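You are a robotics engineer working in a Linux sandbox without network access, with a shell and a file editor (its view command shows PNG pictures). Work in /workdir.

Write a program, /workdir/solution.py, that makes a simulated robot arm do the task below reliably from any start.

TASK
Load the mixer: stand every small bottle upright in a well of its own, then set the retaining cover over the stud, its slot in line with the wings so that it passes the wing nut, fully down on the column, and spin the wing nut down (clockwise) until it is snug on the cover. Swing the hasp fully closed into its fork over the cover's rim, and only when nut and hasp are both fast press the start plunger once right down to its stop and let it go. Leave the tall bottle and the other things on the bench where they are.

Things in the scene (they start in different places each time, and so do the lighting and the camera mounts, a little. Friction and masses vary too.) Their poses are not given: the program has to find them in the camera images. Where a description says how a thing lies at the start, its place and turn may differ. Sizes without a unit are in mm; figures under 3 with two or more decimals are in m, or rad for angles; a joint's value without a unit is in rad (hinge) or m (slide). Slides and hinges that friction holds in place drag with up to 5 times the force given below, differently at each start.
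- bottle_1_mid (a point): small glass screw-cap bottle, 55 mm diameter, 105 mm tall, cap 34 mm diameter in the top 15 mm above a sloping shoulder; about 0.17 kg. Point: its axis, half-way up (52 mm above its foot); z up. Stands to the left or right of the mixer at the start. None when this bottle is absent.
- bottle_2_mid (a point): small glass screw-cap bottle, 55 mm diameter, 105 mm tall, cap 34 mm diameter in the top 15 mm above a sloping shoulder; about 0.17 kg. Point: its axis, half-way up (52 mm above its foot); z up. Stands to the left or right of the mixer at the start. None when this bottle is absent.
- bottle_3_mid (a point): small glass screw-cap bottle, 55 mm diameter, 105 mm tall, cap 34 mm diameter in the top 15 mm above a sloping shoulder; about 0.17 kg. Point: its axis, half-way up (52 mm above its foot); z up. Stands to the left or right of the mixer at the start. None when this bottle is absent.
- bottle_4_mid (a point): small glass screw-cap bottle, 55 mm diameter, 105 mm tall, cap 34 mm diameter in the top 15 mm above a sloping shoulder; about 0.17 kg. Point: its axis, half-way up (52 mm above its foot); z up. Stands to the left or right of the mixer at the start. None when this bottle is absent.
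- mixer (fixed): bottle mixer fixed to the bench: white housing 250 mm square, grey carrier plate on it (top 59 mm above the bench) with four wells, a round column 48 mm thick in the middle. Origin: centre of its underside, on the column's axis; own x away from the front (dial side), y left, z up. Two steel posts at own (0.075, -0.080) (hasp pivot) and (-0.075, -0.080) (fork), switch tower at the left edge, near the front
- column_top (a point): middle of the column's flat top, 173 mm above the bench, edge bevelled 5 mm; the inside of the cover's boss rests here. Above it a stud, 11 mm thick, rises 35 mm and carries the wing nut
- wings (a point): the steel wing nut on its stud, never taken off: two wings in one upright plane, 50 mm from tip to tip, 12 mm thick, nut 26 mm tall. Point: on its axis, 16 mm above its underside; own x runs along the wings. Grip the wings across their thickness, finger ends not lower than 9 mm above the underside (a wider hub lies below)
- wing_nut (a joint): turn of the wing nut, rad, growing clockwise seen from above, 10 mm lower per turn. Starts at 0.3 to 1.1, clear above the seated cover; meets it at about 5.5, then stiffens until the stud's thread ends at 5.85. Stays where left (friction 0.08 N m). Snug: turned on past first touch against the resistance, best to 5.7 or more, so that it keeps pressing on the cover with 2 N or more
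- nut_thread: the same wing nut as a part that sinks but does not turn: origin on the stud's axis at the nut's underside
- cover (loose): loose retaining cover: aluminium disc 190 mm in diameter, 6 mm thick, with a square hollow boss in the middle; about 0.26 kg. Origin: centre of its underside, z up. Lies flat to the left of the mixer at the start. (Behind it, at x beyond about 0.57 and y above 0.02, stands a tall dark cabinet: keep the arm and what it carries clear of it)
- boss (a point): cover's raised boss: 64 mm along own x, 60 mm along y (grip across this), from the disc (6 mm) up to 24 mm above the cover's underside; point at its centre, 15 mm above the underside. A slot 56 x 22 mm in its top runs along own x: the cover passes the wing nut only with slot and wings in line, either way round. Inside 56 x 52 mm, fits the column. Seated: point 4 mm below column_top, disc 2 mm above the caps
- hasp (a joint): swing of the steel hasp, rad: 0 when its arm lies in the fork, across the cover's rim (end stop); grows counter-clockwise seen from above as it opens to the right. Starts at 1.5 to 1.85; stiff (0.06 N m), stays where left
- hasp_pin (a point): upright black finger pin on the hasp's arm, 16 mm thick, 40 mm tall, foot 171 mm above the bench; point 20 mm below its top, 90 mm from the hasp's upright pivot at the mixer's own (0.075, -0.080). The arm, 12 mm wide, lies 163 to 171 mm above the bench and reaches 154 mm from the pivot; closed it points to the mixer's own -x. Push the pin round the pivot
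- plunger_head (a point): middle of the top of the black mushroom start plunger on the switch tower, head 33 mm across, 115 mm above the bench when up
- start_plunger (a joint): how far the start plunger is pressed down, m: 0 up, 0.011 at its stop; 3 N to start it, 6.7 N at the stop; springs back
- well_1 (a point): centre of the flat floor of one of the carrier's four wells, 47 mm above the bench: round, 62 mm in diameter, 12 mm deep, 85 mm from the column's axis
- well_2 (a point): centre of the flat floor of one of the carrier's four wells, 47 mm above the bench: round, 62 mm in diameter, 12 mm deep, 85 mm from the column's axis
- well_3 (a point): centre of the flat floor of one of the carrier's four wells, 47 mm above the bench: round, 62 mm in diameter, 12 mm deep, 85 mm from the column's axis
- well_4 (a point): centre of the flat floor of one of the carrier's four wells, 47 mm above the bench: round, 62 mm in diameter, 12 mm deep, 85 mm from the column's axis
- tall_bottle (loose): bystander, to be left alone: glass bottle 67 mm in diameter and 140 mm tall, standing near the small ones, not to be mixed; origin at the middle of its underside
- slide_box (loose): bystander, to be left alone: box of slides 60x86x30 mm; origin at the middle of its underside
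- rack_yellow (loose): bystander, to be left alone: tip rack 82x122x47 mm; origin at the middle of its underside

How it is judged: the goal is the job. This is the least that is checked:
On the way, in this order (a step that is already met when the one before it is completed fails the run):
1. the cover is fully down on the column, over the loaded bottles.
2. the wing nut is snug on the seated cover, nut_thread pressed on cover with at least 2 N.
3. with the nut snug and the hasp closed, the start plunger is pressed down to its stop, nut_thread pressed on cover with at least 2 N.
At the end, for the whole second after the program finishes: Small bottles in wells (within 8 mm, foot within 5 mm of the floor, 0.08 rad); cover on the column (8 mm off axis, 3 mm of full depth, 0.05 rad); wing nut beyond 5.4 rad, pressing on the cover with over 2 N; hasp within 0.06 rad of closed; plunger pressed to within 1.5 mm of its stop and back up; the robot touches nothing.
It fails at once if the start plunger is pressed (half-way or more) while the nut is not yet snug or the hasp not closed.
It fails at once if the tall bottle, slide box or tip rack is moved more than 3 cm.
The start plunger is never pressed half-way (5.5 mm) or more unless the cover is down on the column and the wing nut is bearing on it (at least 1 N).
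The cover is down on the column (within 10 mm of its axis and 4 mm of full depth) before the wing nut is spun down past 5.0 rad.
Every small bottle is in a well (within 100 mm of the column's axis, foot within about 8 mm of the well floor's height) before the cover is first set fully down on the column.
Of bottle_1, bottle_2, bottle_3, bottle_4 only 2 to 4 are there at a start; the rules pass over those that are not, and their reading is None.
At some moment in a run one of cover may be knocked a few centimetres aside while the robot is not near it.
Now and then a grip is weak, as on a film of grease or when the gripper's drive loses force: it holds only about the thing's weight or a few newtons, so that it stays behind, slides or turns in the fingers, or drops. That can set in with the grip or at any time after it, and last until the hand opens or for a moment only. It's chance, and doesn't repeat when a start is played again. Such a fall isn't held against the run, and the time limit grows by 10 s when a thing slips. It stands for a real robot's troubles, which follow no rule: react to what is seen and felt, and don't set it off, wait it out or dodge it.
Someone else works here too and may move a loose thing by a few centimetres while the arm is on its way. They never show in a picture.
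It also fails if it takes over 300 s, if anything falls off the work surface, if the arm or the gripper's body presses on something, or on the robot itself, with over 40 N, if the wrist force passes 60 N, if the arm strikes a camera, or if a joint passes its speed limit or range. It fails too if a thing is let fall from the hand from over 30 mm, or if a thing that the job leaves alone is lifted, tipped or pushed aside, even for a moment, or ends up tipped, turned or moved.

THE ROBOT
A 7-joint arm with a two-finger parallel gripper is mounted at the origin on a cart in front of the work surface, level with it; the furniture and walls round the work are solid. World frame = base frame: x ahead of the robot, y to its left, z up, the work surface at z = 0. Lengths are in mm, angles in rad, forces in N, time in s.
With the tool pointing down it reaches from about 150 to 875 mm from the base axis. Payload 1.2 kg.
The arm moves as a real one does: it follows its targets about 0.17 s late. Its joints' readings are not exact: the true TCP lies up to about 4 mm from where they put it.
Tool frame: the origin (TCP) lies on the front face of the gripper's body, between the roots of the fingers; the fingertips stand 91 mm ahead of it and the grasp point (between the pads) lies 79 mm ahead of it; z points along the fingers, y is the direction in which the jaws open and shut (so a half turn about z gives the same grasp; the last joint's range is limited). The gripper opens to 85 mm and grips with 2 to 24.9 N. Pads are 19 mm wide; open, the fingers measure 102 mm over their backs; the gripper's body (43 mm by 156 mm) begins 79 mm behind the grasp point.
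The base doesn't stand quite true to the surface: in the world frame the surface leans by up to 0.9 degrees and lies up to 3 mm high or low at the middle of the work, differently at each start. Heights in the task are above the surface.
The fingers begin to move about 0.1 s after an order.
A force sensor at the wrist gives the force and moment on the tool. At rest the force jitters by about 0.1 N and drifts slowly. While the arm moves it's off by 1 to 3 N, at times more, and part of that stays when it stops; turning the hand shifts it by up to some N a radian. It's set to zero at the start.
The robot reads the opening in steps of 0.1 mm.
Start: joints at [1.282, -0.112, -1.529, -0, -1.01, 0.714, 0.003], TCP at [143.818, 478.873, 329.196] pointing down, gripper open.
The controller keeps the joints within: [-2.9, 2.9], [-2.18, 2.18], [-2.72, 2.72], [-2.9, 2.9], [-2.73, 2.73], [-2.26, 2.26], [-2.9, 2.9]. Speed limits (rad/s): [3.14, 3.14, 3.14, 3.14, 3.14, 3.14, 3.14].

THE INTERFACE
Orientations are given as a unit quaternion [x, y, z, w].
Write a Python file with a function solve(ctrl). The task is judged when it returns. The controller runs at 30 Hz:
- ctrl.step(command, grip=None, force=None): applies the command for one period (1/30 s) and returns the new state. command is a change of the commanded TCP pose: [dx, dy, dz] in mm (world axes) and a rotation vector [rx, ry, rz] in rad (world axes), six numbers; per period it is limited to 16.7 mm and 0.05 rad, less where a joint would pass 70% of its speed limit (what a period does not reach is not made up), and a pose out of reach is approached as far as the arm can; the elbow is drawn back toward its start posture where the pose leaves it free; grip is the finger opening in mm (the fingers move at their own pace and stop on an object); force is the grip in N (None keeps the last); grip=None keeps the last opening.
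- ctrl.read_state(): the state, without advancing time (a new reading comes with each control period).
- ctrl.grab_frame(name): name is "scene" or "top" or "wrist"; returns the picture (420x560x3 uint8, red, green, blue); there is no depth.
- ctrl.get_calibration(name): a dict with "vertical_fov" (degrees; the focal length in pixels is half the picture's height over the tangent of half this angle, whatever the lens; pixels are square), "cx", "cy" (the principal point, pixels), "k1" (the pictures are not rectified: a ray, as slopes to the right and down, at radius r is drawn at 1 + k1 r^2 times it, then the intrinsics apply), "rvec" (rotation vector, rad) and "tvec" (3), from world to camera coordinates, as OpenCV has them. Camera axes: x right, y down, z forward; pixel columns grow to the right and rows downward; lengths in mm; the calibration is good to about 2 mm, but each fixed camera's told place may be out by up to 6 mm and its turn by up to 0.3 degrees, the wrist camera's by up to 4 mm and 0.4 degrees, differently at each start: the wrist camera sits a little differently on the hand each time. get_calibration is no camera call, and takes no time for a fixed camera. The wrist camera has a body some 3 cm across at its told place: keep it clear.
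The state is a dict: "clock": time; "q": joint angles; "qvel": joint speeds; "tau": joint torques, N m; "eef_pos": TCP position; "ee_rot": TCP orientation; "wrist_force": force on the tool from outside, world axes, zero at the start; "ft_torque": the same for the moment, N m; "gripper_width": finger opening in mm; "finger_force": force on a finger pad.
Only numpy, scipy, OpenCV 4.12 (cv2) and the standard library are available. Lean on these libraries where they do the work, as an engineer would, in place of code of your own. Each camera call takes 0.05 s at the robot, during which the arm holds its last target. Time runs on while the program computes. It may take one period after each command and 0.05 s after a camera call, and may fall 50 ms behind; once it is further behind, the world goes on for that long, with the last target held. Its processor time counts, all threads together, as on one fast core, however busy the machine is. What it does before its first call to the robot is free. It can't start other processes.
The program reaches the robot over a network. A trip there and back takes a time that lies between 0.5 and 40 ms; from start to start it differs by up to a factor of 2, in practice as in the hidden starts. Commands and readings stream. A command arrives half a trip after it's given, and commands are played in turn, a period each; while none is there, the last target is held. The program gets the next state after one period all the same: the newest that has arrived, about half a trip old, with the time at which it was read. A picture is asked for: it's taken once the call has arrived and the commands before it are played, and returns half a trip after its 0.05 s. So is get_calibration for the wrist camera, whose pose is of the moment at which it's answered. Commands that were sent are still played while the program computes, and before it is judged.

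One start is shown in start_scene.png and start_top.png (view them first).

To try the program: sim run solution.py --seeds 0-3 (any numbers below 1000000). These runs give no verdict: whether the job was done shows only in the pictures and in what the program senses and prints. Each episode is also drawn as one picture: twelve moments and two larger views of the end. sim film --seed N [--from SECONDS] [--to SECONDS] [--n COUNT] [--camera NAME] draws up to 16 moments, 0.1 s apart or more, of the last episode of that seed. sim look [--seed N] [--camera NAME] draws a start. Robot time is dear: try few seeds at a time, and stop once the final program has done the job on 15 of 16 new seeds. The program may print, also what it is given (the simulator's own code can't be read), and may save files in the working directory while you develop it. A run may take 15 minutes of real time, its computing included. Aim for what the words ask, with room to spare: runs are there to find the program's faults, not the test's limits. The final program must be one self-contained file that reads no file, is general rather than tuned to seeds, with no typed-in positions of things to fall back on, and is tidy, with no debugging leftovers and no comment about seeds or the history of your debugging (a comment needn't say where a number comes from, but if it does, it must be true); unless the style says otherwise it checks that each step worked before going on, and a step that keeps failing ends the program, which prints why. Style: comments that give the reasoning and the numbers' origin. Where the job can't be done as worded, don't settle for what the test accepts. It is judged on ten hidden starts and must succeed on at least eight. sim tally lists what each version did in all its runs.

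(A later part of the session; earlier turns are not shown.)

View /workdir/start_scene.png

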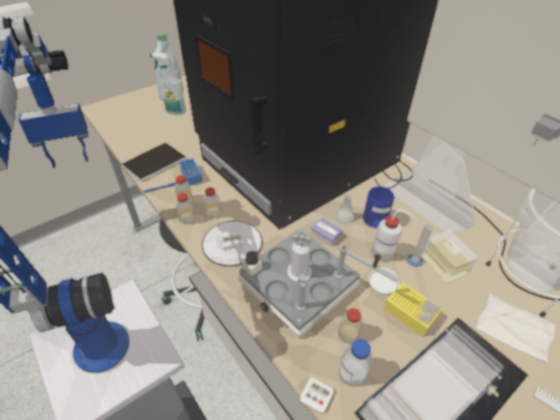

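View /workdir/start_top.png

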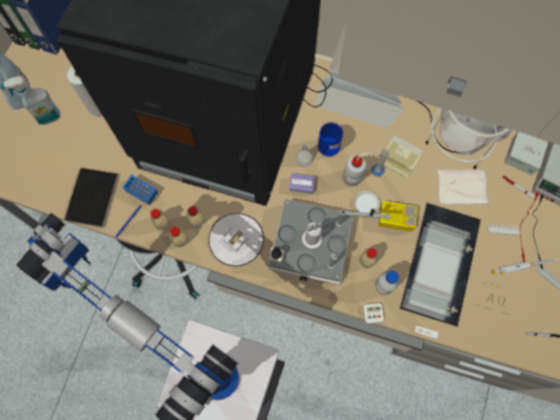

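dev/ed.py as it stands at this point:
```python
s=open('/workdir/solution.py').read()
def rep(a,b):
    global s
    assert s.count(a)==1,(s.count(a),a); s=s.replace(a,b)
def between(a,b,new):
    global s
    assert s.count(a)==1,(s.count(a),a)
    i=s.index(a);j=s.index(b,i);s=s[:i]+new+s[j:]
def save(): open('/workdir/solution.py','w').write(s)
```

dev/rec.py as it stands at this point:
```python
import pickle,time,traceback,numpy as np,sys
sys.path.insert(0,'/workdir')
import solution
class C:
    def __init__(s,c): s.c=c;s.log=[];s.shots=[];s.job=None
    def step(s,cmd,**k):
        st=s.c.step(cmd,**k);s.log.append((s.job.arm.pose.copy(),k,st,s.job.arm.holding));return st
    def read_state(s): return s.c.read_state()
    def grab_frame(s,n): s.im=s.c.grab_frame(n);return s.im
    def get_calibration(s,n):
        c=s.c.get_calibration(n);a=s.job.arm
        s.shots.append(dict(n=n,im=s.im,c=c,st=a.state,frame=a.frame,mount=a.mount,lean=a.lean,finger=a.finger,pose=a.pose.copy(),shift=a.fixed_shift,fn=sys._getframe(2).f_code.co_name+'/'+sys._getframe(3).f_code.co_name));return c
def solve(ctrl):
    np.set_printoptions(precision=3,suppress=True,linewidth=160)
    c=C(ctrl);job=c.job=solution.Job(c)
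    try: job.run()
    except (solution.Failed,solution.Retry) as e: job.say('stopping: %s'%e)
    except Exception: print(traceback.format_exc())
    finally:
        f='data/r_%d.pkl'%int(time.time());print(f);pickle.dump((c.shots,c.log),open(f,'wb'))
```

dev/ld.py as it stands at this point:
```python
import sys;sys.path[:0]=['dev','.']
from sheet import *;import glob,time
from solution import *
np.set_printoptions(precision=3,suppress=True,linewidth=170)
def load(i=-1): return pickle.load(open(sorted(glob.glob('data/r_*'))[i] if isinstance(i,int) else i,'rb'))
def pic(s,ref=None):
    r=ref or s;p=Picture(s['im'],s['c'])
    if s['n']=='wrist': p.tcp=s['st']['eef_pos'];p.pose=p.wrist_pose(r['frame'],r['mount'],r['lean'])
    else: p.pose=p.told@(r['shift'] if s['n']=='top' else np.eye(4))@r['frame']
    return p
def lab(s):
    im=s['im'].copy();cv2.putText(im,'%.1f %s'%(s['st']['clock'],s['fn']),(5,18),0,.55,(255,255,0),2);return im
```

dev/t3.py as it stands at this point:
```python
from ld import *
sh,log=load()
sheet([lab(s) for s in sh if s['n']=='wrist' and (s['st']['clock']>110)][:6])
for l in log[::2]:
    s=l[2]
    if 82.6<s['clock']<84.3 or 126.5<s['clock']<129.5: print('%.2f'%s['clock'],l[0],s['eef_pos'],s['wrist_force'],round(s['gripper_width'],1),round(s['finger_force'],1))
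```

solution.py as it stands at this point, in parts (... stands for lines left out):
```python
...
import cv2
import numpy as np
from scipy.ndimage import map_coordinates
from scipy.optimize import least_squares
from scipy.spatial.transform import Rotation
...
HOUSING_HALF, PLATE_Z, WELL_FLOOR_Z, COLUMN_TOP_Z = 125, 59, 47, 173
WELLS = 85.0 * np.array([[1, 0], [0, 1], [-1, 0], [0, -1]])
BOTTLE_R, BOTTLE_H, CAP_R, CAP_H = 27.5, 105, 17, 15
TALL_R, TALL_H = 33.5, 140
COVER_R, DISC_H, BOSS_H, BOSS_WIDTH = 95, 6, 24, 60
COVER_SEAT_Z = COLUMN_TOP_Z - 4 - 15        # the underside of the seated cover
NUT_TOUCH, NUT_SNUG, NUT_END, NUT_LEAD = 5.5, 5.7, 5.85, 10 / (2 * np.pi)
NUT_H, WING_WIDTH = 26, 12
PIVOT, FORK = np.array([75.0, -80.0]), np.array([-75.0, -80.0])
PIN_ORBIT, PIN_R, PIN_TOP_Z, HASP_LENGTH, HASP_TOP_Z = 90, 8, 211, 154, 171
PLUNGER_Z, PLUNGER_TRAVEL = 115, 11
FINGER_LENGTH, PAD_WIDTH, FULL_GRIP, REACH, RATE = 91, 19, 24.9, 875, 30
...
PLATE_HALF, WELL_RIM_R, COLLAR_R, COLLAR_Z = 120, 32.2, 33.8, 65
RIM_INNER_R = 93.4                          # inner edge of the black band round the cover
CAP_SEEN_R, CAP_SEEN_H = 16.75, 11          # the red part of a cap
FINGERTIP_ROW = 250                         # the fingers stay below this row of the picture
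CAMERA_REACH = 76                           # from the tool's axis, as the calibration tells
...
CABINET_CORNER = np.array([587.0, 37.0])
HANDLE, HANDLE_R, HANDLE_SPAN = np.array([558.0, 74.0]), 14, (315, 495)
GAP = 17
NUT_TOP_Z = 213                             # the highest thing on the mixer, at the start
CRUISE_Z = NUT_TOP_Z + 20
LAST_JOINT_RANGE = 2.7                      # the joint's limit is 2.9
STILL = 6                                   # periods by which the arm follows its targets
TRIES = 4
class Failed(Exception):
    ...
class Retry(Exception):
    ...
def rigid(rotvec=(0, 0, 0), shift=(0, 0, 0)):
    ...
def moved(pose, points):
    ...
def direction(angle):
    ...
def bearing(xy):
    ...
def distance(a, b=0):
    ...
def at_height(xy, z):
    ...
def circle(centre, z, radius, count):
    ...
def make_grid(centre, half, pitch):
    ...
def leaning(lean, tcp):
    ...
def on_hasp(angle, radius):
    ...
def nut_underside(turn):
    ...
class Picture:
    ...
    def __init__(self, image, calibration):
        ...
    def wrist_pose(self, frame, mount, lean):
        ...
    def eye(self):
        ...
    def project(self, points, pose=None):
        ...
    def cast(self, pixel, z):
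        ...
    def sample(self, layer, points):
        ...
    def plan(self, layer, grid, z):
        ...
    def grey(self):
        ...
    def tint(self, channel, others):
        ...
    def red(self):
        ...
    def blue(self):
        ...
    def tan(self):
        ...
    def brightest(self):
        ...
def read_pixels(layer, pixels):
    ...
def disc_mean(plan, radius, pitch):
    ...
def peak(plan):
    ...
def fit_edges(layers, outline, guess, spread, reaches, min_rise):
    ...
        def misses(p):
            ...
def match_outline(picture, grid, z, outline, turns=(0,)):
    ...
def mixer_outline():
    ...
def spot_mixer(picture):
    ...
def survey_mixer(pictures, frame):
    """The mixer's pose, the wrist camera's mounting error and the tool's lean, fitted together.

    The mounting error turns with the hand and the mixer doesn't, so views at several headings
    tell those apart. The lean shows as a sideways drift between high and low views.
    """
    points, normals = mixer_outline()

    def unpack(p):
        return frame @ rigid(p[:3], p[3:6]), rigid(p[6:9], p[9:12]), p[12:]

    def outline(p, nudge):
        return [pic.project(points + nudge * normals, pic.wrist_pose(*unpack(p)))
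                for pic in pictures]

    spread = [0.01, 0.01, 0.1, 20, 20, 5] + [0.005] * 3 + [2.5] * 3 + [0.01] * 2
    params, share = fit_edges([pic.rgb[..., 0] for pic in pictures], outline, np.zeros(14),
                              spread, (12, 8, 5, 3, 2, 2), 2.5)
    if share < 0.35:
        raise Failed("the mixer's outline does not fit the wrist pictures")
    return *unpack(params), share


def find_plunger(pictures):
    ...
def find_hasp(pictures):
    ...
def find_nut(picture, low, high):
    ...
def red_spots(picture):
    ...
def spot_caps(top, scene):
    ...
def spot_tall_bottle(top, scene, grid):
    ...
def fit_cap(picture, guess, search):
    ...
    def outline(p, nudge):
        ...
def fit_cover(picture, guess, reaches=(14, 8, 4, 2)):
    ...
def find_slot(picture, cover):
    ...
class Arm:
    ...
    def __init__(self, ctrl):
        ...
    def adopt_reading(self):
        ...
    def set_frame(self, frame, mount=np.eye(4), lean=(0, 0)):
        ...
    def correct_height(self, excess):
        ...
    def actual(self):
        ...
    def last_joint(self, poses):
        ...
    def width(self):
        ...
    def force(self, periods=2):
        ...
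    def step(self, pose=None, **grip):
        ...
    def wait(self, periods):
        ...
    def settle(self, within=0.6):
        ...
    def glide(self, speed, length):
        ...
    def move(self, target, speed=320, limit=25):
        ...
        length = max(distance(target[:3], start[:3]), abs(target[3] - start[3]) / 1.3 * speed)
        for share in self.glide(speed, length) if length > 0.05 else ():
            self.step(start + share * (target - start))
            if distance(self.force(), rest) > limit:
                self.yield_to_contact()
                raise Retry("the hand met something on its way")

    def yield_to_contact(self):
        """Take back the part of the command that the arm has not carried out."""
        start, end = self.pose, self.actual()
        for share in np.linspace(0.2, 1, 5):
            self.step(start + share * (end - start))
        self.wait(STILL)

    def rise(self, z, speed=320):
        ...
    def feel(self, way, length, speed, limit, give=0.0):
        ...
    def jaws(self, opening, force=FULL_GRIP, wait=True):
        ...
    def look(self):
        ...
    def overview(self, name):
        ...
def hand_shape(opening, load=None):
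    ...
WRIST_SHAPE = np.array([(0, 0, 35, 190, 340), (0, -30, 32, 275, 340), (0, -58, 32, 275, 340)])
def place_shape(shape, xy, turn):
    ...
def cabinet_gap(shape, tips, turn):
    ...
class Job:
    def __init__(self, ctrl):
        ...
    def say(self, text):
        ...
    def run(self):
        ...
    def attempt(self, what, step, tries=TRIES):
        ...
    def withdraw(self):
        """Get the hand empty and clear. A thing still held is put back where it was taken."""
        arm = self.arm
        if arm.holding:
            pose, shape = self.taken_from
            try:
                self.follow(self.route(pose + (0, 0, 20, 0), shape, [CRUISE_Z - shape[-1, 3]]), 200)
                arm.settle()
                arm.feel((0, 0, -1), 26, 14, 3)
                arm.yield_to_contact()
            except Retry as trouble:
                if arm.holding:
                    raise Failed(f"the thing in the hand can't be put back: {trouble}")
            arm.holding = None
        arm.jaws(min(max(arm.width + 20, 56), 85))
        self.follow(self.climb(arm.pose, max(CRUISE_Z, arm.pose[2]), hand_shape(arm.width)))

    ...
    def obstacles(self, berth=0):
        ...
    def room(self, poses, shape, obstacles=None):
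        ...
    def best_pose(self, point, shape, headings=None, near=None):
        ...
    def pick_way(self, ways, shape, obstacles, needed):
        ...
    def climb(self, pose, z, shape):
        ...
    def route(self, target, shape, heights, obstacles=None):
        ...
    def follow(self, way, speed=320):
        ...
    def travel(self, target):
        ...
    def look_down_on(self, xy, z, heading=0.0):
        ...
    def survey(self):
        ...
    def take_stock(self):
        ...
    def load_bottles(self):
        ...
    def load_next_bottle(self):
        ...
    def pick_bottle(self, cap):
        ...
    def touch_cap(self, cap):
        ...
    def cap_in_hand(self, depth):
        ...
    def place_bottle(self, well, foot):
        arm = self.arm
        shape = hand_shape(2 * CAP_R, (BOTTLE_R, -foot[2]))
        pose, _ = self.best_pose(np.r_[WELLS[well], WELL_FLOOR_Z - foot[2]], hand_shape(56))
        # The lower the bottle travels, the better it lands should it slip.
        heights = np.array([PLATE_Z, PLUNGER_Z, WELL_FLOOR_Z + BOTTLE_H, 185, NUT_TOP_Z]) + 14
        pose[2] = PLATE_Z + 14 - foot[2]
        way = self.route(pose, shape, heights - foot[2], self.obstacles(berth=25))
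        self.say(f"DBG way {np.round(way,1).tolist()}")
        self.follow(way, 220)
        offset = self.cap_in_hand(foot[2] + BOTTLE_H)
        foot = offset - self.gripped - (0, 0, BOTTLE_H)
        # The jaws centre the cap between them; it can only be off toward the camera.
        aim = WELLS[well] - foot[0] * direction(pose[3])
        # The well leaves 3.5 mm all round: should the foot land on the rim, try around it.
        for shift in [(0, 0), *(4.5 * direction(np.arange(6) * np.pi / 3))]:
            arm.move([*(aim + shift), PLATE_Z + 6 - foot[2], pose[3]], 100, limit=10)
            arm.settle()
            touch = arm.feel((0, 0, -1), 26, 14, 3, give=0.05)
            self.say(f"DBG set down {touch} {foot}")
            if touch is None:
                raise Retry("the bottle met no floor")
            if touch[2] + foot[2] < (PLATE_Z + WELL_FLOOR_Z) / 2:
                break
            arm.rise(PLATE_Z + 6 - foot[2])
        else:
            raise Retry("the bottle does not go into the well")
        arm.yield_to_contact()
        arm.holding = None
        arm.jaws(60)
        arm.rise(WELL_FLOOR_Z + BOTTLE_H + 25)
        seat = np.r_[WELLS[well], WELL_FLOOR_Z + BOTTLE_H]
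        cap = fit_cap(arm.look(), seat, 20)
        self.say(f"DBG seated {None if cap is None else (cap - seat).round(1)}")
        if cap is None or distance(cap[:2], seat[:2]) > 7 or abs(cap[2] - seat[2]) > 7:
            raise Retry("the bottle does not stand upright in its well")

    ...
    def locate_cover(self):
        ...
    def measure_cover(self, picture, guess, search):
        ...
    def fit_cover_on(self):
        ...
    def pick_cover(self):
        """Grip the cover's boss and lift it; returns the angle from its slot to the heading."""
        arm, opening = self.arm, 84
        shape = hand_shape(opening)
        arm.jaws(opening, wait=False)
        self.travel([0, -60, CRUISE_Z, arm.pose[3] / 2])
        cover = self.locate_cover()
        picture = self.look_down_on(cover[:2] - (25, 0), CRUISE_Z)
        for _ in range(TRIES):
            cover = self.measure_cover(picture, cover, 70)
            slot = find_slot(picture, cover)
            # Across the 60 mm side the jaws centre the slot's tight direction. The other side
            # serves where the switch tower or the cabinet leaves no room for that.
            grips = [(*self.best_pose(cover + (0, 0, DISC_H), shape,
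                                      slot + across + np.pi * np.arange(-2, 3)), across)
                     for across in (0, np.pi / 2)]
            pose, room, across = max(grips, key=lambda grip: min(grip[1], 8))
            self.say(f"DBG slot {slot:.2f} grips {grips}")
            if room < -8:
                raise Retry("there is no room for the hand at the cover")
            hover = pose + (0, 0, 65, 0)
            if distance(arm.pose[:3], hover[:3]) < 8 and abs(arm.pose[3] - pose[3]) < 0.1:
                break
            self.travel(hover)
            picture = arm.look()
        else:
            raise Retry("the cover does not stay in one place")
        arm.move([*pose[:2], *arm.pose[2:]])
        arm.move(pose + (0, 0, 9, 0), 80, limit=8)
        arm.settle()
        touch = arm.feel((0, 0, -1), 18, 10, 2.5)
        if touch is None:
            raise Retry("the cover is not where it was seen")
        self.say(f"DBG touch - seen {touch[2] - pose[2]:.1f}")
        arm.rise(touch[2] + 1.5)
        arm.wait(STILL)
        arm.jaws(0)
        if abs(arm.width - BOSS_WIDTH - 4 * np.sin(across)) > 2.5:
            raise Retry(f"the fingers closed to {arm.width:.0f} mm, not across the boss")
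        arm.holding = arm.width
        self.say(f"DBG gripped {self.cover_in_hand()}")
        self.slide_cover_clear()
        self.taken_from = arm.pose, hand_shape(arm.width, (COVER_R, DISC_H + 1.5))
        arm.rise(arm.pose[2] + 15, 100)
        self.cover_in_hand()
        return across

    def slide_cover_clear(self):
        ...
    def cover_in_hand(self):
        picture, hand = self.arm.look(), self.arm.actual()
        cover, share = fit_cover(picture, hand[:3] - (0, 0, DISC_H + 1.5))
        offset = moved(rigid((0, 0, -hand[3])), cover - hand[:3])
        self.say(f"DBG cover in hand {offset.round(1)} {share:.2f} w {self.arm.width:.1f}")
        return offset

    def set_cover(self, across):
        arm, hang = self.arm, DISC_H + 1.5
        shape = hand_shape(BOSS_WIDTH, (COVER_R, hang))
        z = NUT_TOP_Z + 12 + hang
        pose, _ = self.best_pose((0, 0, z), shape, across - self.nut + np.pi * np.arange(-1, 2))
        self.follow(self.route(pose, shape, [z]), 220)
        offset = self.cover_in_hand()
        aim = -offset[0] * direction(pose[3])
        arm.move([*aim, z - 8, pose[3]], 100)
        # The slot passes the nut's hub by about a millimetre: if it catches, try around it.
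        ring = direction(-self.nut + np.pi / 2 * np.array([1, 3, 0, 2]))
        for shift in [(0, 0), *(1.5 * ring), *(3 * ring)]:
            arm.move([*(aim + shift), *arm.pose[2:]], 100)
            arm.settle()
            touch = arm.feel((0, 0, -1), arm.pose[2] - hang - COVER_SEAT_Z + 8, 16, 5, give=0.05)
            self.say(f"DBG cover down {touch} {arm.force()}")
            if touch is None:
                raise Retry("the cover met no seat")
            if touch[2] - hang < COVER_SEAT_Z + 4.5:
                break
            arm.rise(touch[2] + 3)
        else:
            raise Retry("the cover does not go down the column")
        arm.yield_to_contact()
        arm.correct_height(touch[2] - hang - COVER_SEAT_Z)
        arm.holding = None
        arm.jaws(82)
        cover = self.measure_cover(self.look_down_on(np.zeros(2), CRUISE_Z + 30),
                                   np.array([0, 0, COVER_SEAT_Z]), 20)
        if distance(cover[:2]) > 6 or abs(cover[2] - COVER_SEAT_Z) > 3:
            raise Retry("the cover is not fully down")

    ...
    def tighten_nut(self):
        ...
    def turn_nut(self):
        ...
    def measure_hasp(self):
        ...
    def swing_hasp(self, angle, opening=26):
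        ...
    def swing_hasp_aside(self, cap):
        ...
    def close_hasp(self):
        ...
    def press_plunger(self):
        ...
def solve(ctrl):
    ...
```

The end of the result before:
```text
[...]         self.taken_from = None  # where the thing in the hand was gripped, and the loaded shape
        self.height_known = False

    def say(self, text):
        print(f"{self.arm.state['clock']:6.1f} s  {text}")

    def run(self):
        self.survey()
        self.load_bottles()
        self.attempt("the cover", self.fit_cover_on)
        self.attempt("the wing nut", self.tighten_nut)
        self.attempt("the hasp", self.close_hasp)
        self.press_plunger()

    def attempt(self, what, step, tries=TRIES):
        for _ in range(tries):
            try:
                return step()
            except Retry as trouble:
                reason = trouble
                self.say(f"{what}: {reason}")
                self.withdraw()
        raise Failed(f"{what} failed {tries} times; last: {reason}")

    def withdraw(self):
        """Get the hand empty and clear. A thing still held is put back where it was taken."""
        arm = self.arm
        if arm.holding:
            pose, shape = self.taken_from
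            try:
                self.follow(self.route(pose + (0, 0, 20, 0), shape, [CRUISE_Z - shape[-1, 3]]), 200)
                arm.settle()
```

```bash
cd /workdir/dev; python3 - <<'E'
from ed import *
between('    def yield_to_contact','    def rise','''    def yield_to_contact(self, back=(0, 0, 0)):
        """Take back the part of the command that the arm has not carried out, and 'back' more.

        The joints' friction keeps up some 6 N, which is 2 mm of command, until it is undone.
        """
        start, end = self.pose, self.actual() + np.r_[back, 0]
        for share in np.linspace(0.2, 1, 5):
            self.step(start + share * (end - start))
        self.wait(STILL)

''')
rep('''        arm.yield_to_contact()
        arm.holding = None
        arm.jaws(60)''','''        arm.yield_to_contact((0, 0, 1.5))
        arm.holding = None
        arm.jaws(60)''')
rep('''        arm.rise(touch[2] + 1.5)
        arm.wait(STILL)
''','''        arm.rise(touch[2] + 3)
        arm.settle()
        self.hang = arm.actual()[2] - touch[2] + DISC_H
''')
rep('''        arm.yield_to_contact()
        arm.correct_height(touch[2] - hang - COVER_SEAT_Z)
''','''        arm.yield_to_contact((0, 0, 2))
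        self.say(f"DBG seat err {touch[2] - hang - COVER_SEAT_Z:.1f} hang {hang:.1f}")
        arm.correct_height(touch[2] - hang - COVER_SEAT_Z)
''')
rep("arm, hang = self.arm, DISC_H + 1.5","arm, hang = self.arm, self.hang")
rep("hand[:3] - (0, 0, DISC_H + 1.5)","hand[:3] - (0, 0, self.hang)")
rep("(COVER_R, DISC_H + 1.5))","(COVER_R, self.hang))")
rep('''        arm.jaws(82)
        cover =''','''        arm.jaws(84)
        arm.rise(arm.pose[2] + 25, 50)
        cover =''')
save()
E
cd ..; sim run dev/rec.py --seeds 1
```

```text
seed 1: ran (261.66 s, 1.37 s of it while the program computed)
  peaks (forces smoothed over 0.04 s; joint_speed as a share of its limit): {'wrist_N': 9.76, 'joint_speed': 0.54}; upsets: ['cover knocked at 42.6 s']
  printed:
       0.0 s  tall [-48 555] 1.39
      16.5 s  mixer at [ 522.3 -117.4    3.5], hasp at 1.65, nut at 0.89
      16.5 s  DBG share 0.40 rough [ 517. -114.] rot [0.024 0.005 0.094] lean [0.027 0.008] mount [-6.5  1.4 -0.5] plunger [-84  97] nutscore 0.40
      16.5 s  DBG stock [[56.0, -276.0, 99.0], [-32.0, -281.0, 97.0], [-36.0, 466.0, 85.0]] tall [-72 543] 1.48
      19.8 s  DBG cap [  56.4 -278.4  108.8] hand [  55.8 -276.1  233.     0.7]
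      21.1 s  DBG cap [  56.5 -280.6  109.9] hand [  56.4 -278.4  133.8    0.7]
      23.7 s  DBG touch - seen 0.8
      26.4 s  DBG in hand [-0.3 -2.3 12.1] w 32.5
      27.7 s  DBG in hand [-0.2 -2.5 12.2] w 32.5
      27.7 s  DBG way [[56.5, -280.6, 291.9, 0.7], [20.0, -160.0, 291.9, 0.7], [85.0, 0.0, 291.9, 0.6], [85.0, 0.0, 165.9, 0.6]]
      33.0 s  DBG in hand [-0.5 -2.5 12. ] w 32.5
      35.6 s  DBG set down [ 85.352   0.1   137.938   0.6  ] [ -0.157  -0.195 -93.056]
      37.5 s  DBG seated [ 1.5 -1.5 -1.9]
      37.5 s  bottle 1 stands in its well
      37.5 s  DBG stock [[-32.0, -281.0, 97.0], [-36.0, 466.0, 85.0]] tall [-72 543] 1.48
      40.3 s  DBG cap [ -31.6 -283.3  110.4] hand [ -32.1 -281.   233.     0.6]
      41.6 s  DBG cap [ -32.  -286.   110.2] hand [ -31.6 -283.3  135.4    0.6]
      44.5 s  DBG in hand [-0.2 -2.3 12.7] w 32.2
      45.8 s  DBG in hand [-0.4 -2.5 12.4] w 32.2
      45.8 s  DBG way [[-32.0, -286.0, 166.3, 0.6], [0.0, -85.0, 166.3, -0.8], [0.0, -85.0, 166.3, -0.8]]
      49.0 s  DBG in hand [-0.5 -2.1 13. ] w 32.2
      51.6 s  DBG set down [  0.673 -85.93  140.147  -0.8  ] [ -0.249   0.201 -92.679]
      53.6 s  DBG seated [-0.4 -2.8  2.4]
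      53.6 s  bottle 2 stands in its well
      53.6 s  DBG stock [[-36.0, 466.0, 85.0]] tall [-75 534] 0.90
      57.8 s  DBG cap [-41.5 464.9  91. ] hand [-36.  465.7 233.   -0.9]
      59.2 s  DBG cap [-40.4 461.7  93. ] hand [-41.5 464.9 116.   -1. ]
      62.0 s  DBG in hand [ 0.6 -2.5 11.3] w 32.1
      63.2 s  DBG in hand [ 0.7 -2.6 11.4] w 32.1
      63.2 s  DBG way [[-40.4, 461.7, 221.9, -1.0], [-60.0, 120.0, 221.9, -1.0], [0.0, 85.0, 221.9, -1.3], [0.0, 85.0, 165.9, -1.3]]
      68.2 s  DBG in hand [ 0.1 -2.7 10.4] w 32.1
      70.9 s  DBG set down [  0.3    84.602 137.333  -1.3  ] [ -0.478  -0.278 -93.864]
      72.8 s  DBG seated [-1.8 -0.8 -3.2]
      72.8 s  bottle 3 stands in its well
      72.8 s  DBG stock [] tall [-72 543] 1.48
      74.6 s  DBG cover rough [-62 235] 0.78
      76.7 s  DBG cover [-65.1 239.4 -10.6] 0.91
      76.7 s  DBG slot 2.31 grips [(array([-65.114, 239.35 ,  -4.582,  -0.828]), np.float64(47.332323261772814), 0), (array([-65.114, 239.35 ,  -4.582,   0.743]), np.float64(57.068807583202954), 1.5707963267948966)]
      79.4 s  DBG cover [-65.2 237.8  -7.6] 0.89
      79.4 s  DBG slot 2.33 grips [(array([-65.233, 237.767,  -1.627,  -0.813]), np.float64(45.07750905491676), 0), (array([-65.233, 237.767,  -1.627,  -2.384]), np.float64(56.469485994993704), 1.5707963267948966)]
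      82.4 s  DBG touch - seen 1.0
      84.4 s  DBG cover in hand [ 1.2 -2.5 -9.7] 0.74 w 59.8
      84.4 s  DBG gripped [ 1.222 -2.493 -9.69 ]
      84.4 s  DBG slide [0 0] room 17 17
      85.4 s  DBG cover in hand [ 1.  -2.9 -9.6] 0.72 w 59.8
      89.5 s  DBG cover in hand [ 1.  -2.8 -9.7] 0.74 w 59.8
      92.7 s  DBG cover down [ -0.815   0.494 199.921  -0.892] [-3.342  0.917  1.832]
      94.5 s  DBG cover down [  1.905   1.266 200.621  -0.895] [-2.11   0.988  2.735]
      96.5 s  DBG cover down [ -1.151  -0.576 199.883  -0.894] [-2.557  1.678  1.725]
      98.3 s  DBG cover down [  0.493  -1.343 199.845  -0.896] [-3.278  1.054  3.541]
     100.9 s  DBG cover down [ -1.996   1.833 199.903  -0.895] [-3.449  1.277  2.244]
     102.7 s  DBG cover down [  3.324   2.164 200.708  -0.895] [-1.879  1.143  2.303]
     105.4 s  DBG cover down [ -1.436  -0.528 199.893  -0.891] [-1.759  0.987  1.794]
     107.7 s  DBG cover down [  3.152   0.172 200.594  -0.89 ] [-3.053  1.229  3.404]
     110.7 s  DBG cover down [ -2.777   2.033 199.827  -0.894] [-1.413 -0.235  2.155]
     111.1 s  the cover: the cover does not go down the column
     121.1 s  DBG cover rough [-62 241] 0.76
     123.2 s  DBG cover [-65.4 238.3 -10.9] 0.91
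     123.2 s  DBG slot 2.31 grips [(array([-65.36 , 238.254,  -4.939,  -0.827]), np.float64(46.27620736988213), 0), (array([-65.36 , 238.254,  -4.939,   0.744]), np.float64(56.05398464724149), 1.5707963267948966)]
     126.1 s  DBG cover [-65.3 236.8  -7.5] 0.91
     126.1 s  DBG slot 2.33 grips [(array([-65.315, 236.776,  -1.494,  -0.816]), np.float64(44.26291237606161), 0), (array([-65.315, 236.776,  -1.494,  -2.386]), np.float64(55.436554642366644), 1.5707963267948966)]
     129.0 s  DBG touch - seen 0.9
     131.0 s  DBG cover in hand [ 1.1 -2.5 -9.7] 0.74 w 59.8
     131.0 s  DBG gripped [ 1.129 -2.499 -9.693]
     131.0 s  DBG slide [0 0] room 16 16
     132.1 s  DBG cover in hand [ 0.8 -2.9 -9.6] 0.73 w 59.8
     136.1 s  DBG cover in hand [ 0.8 -2.8 -9.8] 0.74 w 59.8
     139.4 s  DBG cover down [ -0.771   0.405 199.875  -0.892] [-3.462  0.96   3.263]
     141.2 s  DBG cover down [  1.747   1.195 200.599  -0.897] [-2.768  1.506  3.114]
     143.2 s  DBG cover down [ -0.959  -0.729 199.83   -0.893] [-2.019  1.348  3.411]
     145.0 s  DBG cover down [  0.693  -1.541 199.968  -0.896] [-3.204  0.967  2.27 ]
     147.8 s  DBG cover down [ -1.891   1.695 199.872  -0.895] [-3.455  1.215  3.097]
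     149.6 s  DBG cover down [  3.326   2.102 200.72   -0.895] [-1.654  1.047  2.78 ]
     152.3 s  DBG cover down [ -1.371  -0.614 199.907  -0.891] [-2.108  0.684  2.016]
     154.5 s  DBG cover down [  3.261   0.164 200.62   -0.888] [-3.016  1.26   3.547]
     157.5 s  DBG cover down [ -2.646   1.918 199.846  -0.891] [-1.796  0.564  2.219]
     158.0 s  the cover: the cover does not go down the column
     168.0 s  DBG cover rough [-62 232] 0.76
     170.1 s  DBG cover [-65.3 237.5 -10.6] 0.91
     170.1 s  DBG slot 2.31 grips [(array([-65.283, 237.49 ,  -4.602,  -0.83 ]), np.float64(45.6772117999502), 0), (array([-65.283, 237.49 ,  -4.602,   0.741]), np.float64(55.26224917869148), 1.5707963267948966)]
     172.8 s  DBG cover [-65.4 235.9  -7.5] 0.89
     172.8 s  DBG slot 2.32 grips [(array([-65.433, 235.932,  -1.528,  -0.818]), np.float64(43.572709383736225), 0), (array([-65.433, 235.932,  -1.528,  -2.388]), np.float64(54.544464781109), 1.5707963267948966)]
     175.8 s  DBG touch - seen 1.0
     177.8 s  DBG cover in hand [ 1.2 -2.5 -9.7] 0.74 w 59.8
     177.8 s  DBG gripped [ 1.209 -2.488 -9.673]
     177.8 s  DBG slide [0 0] room 15 15
     178.9 s  DBG cover in hand [ 1.  -2.9 -9.6] 0.76 w 59.8
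     182.9 s  DBG cover in hand [ 0.9 -2.8 -9.7] 0.74 w 59.8
     186.1 s  DBG cover down [ -0.825   0.494 199.9    -0.892] [-3.125  1.268  2.061]
     187.9 s  DBG cover down [  1.896   1.259 200.608  -0.895] [-2.2    1.313  2.929]
     190.0 s  DBG cover down [ -1.177  -0.563 199.774  -0.893] [-2.329  1.611  3.482]
     191.9 s  DBG cover down [  0.721  -1.58  199.818  -0.895] [-3.368  1.353  3.884]
     194.5 s  DBG cover down [ -1.943   1.76  199.889  -0.895] [-3.117  1.297  2.261]
     196.3 s  DBG cover down [  3.177   2.209 200.682  -0.894] [-1.674  2.035  1.884]
     198.9 s  DBG cover down [ -1.391  -0.656 199.797  -0.891] [-2.122  1.27   2.609]
     201.3 s  DBG cover down [  3.161   0.164 200.568  -0.89 ] [-3.264  1.699  3.434]
     204.3 s  DBG cover down [ -2.725   1.954 199.802  -0.891] [-1.63   0.704  2.419]
     204.8 s  the cover: the cover does not go down the column
     214.8 s  DBG cover rough [-62 232] 0.78
     216.8 s  DBG cover [-65.4 236.6 -10.5] 0.91
     216.8 s  DBG slot 2.31 grips [(array([-65.4  , 236.601,  -4.528,  -0.83 ]), np.float64(44.85943264052193), 0), (array([-65.4  , 236.601,  -4.528,   0.741]), np.float64(54.42243118380004), 1.5707963267948966)]
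     219.6 s  DBG cover [-65.5 235.   -7.5] 0.89
     219.6 s  DBG slot 2.32 grips [(array([-65.528, 235.033,  -1.503,  -0.82 ]), np.float64(42.83850504673494), 0), (array([-65.528, 235.033,  -1.503,  -2.391]), np.float64(53.60322197362625), 1.5707963267948966)]
     222.6 s  DBG touch - seen 1.0
     224.6 s  DBG cover in hand [ 1.2 -2.5 -9.7] 0.73 w 59.8
     224.6 s  DBG gripped [ 1.188 -2.499 -9.688]
     224.6 s  DBG slide [0 0] room 14 14
     225.7 s  DBG cover in hand [ 1.  -2.9 -9.7] 0.76 w 59.8
     229.7 s  DBG cover in hand [ 1.  -2.8 -9.7] 0.74 w 59.8
     232.9 s  DBG cover down [ -0.819   0.448 199.805  -0.892] [-3.819  0.92   3.08 ]
     234.8 s  DBG cover down [  1.857   1.272 200.584  -0.896] [-2.382  1.761  2.625]
     236.8 s  DBG cover down [ -1.197  -0.542 199.766  -0.894] [-3.009  1.783  3.679]
     238.7 s  DBG cover down [  0.707  -1.57  199.818  -0.895] [-3.659  1.257  3.206]
     241.3 s  DBG cover down [ -1.974   1.785 199.894  -0.895] [-3.26   1.462  1.997]
     243.1 s  DBG cover down [  3.207   2.197 200.682  -0.895] [-1.84   1.476  1.814]
     245.8 s  DBG cover down [ -1.474  -0.593 199.796  -0.892] [-1.776  0.964  2.381]
     248.1 s  DBG cover down [  3.205   0.216 200.581  -0.89 ] [-3.164  1.34   3.545]
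     251.1 s  DBG cover down [ -2.473   2.536 199.884  -0.896] [-0.514 -1.292  2.721]
     251.6 s  the cover: the cover does not go down the column
     260.1 s  stopping: the cover failed 4 times; last: the cover does not go down the column
    data/r_1799220414.pkl
seed 1 drawn, picture: /workdir/pics/film_9_1.png
1 run
```

```bash
cd /workdir; cat > dev/t3.py <<'E'
from ld import *
sh,log=load(int(sys.argv[1]) if len(sys.argv)>1 else -1)
w=[s for s in sh if s['n']=='wrist'][:5];ps=[pic(s) for s in w]
M,mount,lean,s=survey_mixer(ps,w[0]['frame']);print(M[:3,3],cv2.Rodrigues(M[:3,:3])[0].T,mount[:3,3],cv2.Rodrigues(mount[:3,:3])[0].T,lean,s)
for p in ps:p.pose=p.wrist_pose(M,mount,lean)
ims=[]
for p,s in zip(ps,w):
    im=cv2.resize(s['im'][:380,60:500],None,fx=2,fy=2,interpolation=cv2.INTER_CUBIC)
    for q in p.project(mixer_outline()[0]): cv2.circle(im,tuple(np.round((q-(60,0))*2+.5).astype(int)),1,(0,255,0))
    ims.append(im)
sheet(ims[:4],2)
E
python3 dev/t3.py
```

View /workdir/pics/z.png

```text
[ 522.336 -117.423    3.529] [[0.024 0.005 0.094]] [-6.534  1.422 -0.494] [[-0.002  0.011 -0.007]] [0.027 0.008] 0.3993827160493827
```

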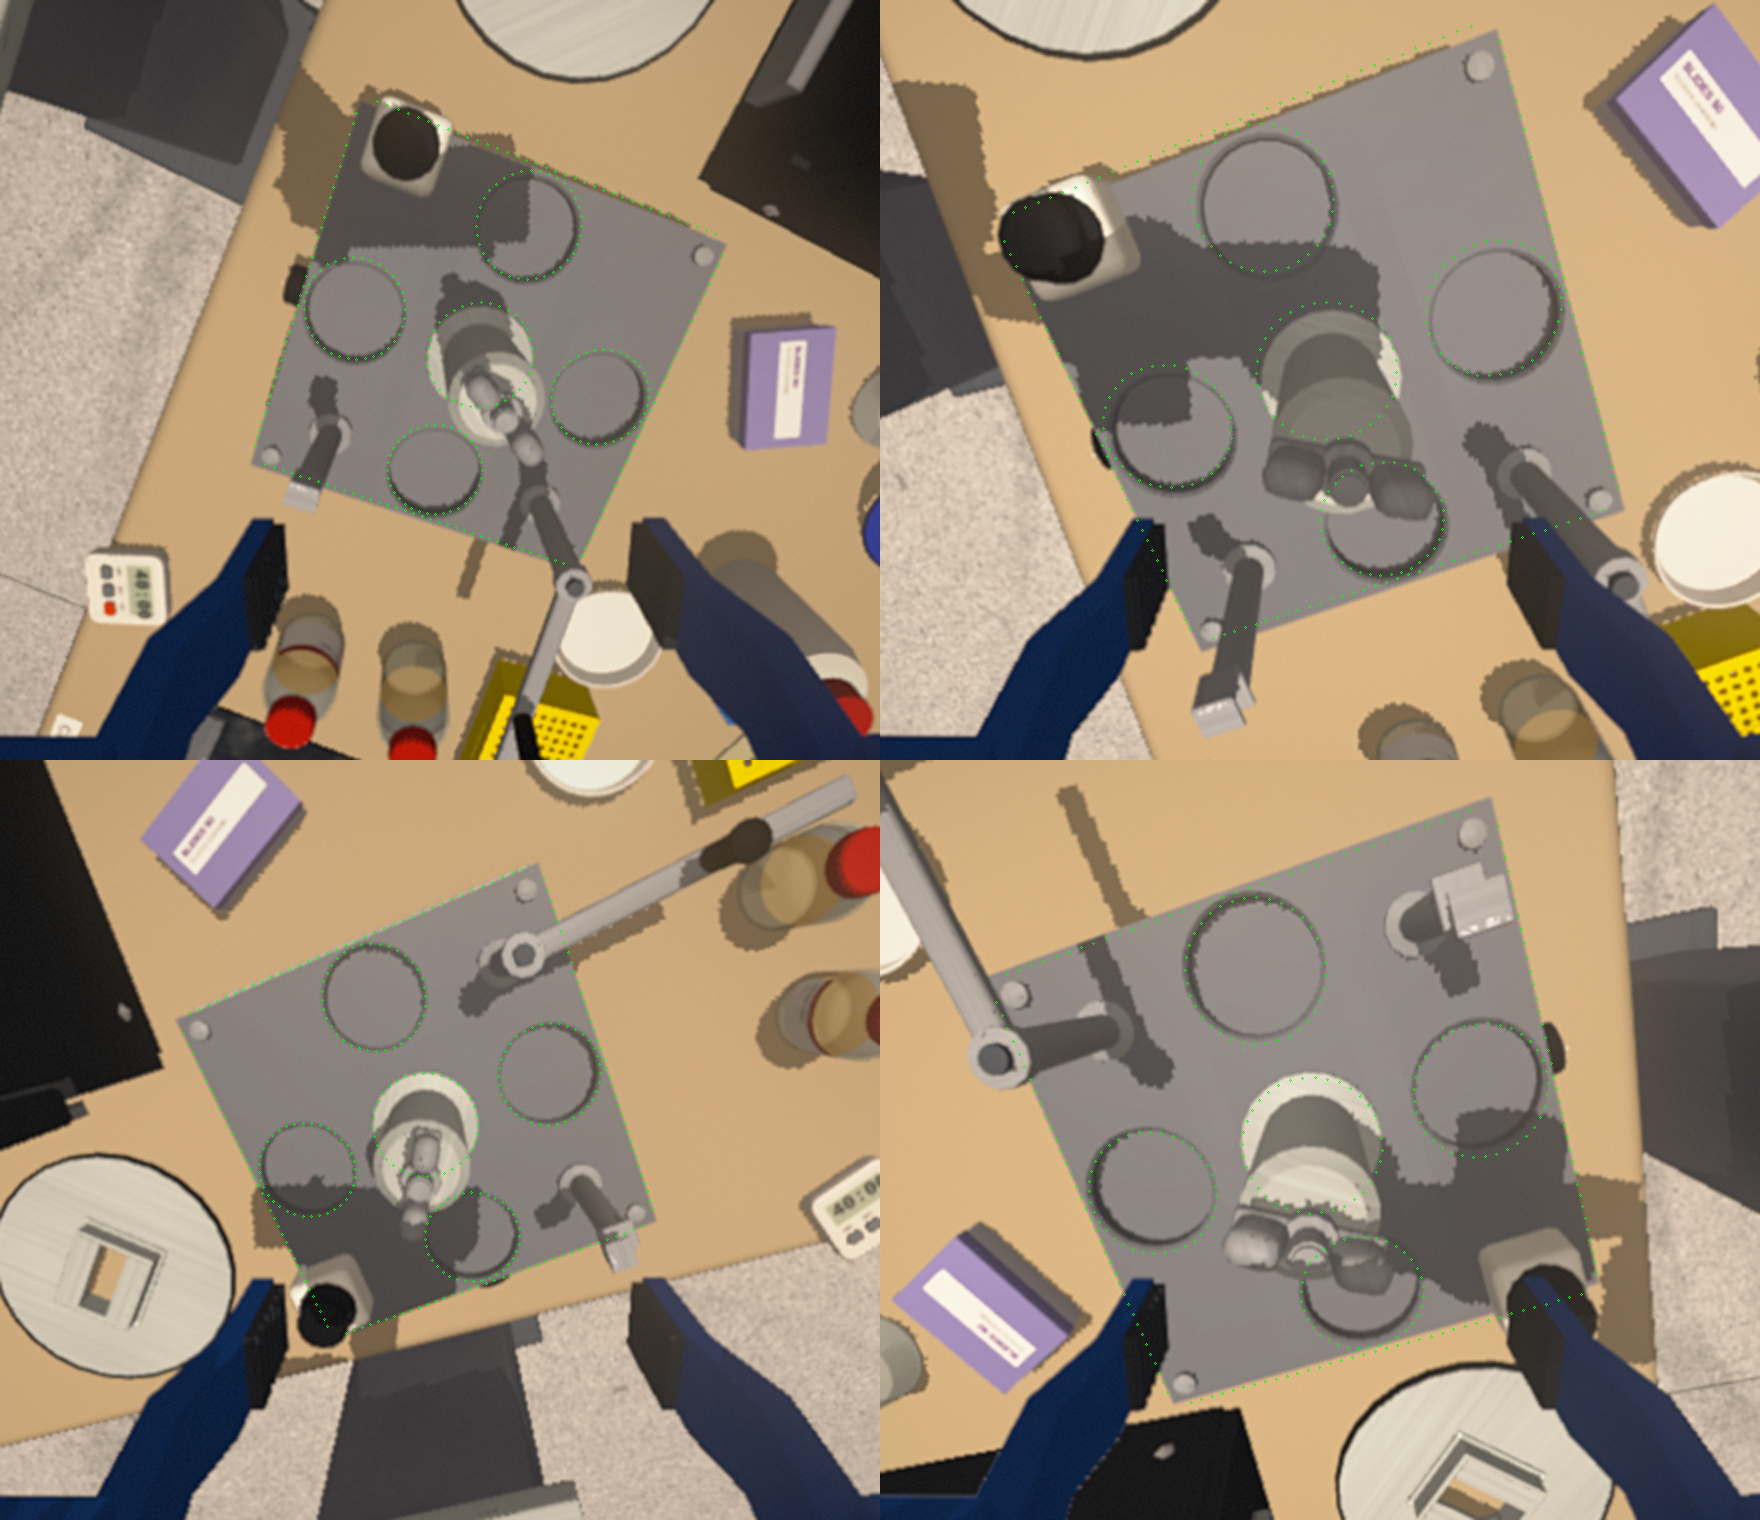

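```bash
cd /workdir/dev; python3 - <<'E'
from ed import *
between('''    spread = [0.01, 0.01, 0.1, 20''','''    if share < 0.35''','''    # Shadows beside the plate would mislead a wide search for edges, so the fit starts from a
    # match of the whole outline in each picture.
    matched = []
    for pic in pictures:
        place, turn, _ = match_outline(pic, make_grid((0, 0), 192, 1.25), PLATE_Z,
                                       (points, normals), np.arange(-0.04, 0.041, 0.01))
        matched.append(pic.project(moved(rigid((0, 0, turn), at_height(place, 0)), points)))
    spread = np.array([0.01, 0.01, 0.1, 20, 20, 5] + [0.005] * 3 + [2.5] * 3 + [0.01] * 2)
    start = least_squares(lambda p: np.r_[0.05 * np.ravel(np.subtract(outline(p, 0), matched)),
                                          p / spread], np.zeros(14), x_scale=spread).x
    params, share = fit_edges([pic.rgb[..., 0] for pic in pictures], outline, start, spread,
                              (4, 3, 2, 2, 1.5), 2.5)
''')
rep('if share < 0.35:','if share < 0.45:')
save()
E
cd ..; cat > dev/t7.py <<'E'
from ld import *
for f in sorted(glob.glob('data/r_*'))[int(sys.argv[1]):]:
    sh,log=load(f)
    w=[s for s in sh if s['n']=='wrist'][:5];ps=[pic(s) for s in w];t=time.process_time()
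    M,mount,lean,s=survey_mixer(ps,w[0]['frame']);print(f,M[:3,3],cv2.Rodrigues(M[:3,:3])[0].T,mount[:3,3],cv2.Rodrigues(mount[:3,:3])[0].T,lean,'%.2f %.1fs'%(s,time.process_time()-t))
    for p in ps:p.pose=p.wrist_pose(M,mount,lean)
    print('    ',find_plunger(ps),find_hasp(ps),find_nut(ps[-1],.1,1.3))
E
python3 dev/t7.py 0; python3 dev/t3.py
```

View /workdir/pics/z.png

```text
data/r_1799218919.pkl [ 525.074 -148.49     4.315] [[ 0.007 -0.003 -0.116]] [ 2.761  2.894 -0.415] [[-0.001 -0.006  0.002]] [0.006 0.003] 0.65 2.2s
     [-83 101] 1.8250000000000015 (np.float64(0.955), np.float32(0.70545065))
data/r_1799219271.pkl [ 525.058 -148.488    4.326] [[ 0.007 -0.003 -0.116]] [ 2.677  2.892 -0.409] [[-0.001 -0.006  0.002]] [0.006 0.003] 0.64 1.9s
     [-83 101] 1.8250000000000015 (np.float64(0.955), np.float32(0.7143559))
data/r_1799219812.pkl [ 525.424 -148.353    4.427] [[ 0.007 -0.005 -0.115]] [ 2.647  2.87  -0.362] [[-0.002 -0.006  0.003]] [0.007 0.002] 0.64 1.7s
     [-83 101] 1.8250000000000015 (np.float64(0.955), np.float32(0.7335736))
data/r_1799220064.pkl [ 525.441 -148.432    4.396] [[ 0.007 -0.005 -0.114]] [ 2.825  2.886 -0.359] [[-0.001 -0.006  0.003]] [0.007 0.002] 0.64 1.7s
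     [-83 101] 1.8250000000000015 (np.float64(0.955), np.float32(0.7171205))
data/r_1799220414.pkl [ 523.599 -128.073    3.231] [[-0.003  0.006  0.113]] [-1.34   2.063 -0.187] [[-0.002 -0.004  0.007]] [0.007 0.001] 0.67 1.7s
     [-84 101] 1.6475000000000015 (np.float64(0.535), np.float32(0.67702365))
[ 523.599 -128.073    3.231] [[-0.003  0.006  0.113]] [-1.34   2.063 -0.187] [[-0.002 -0.004  0.007]] [0.007 0.001] 0.6722222222222223
```

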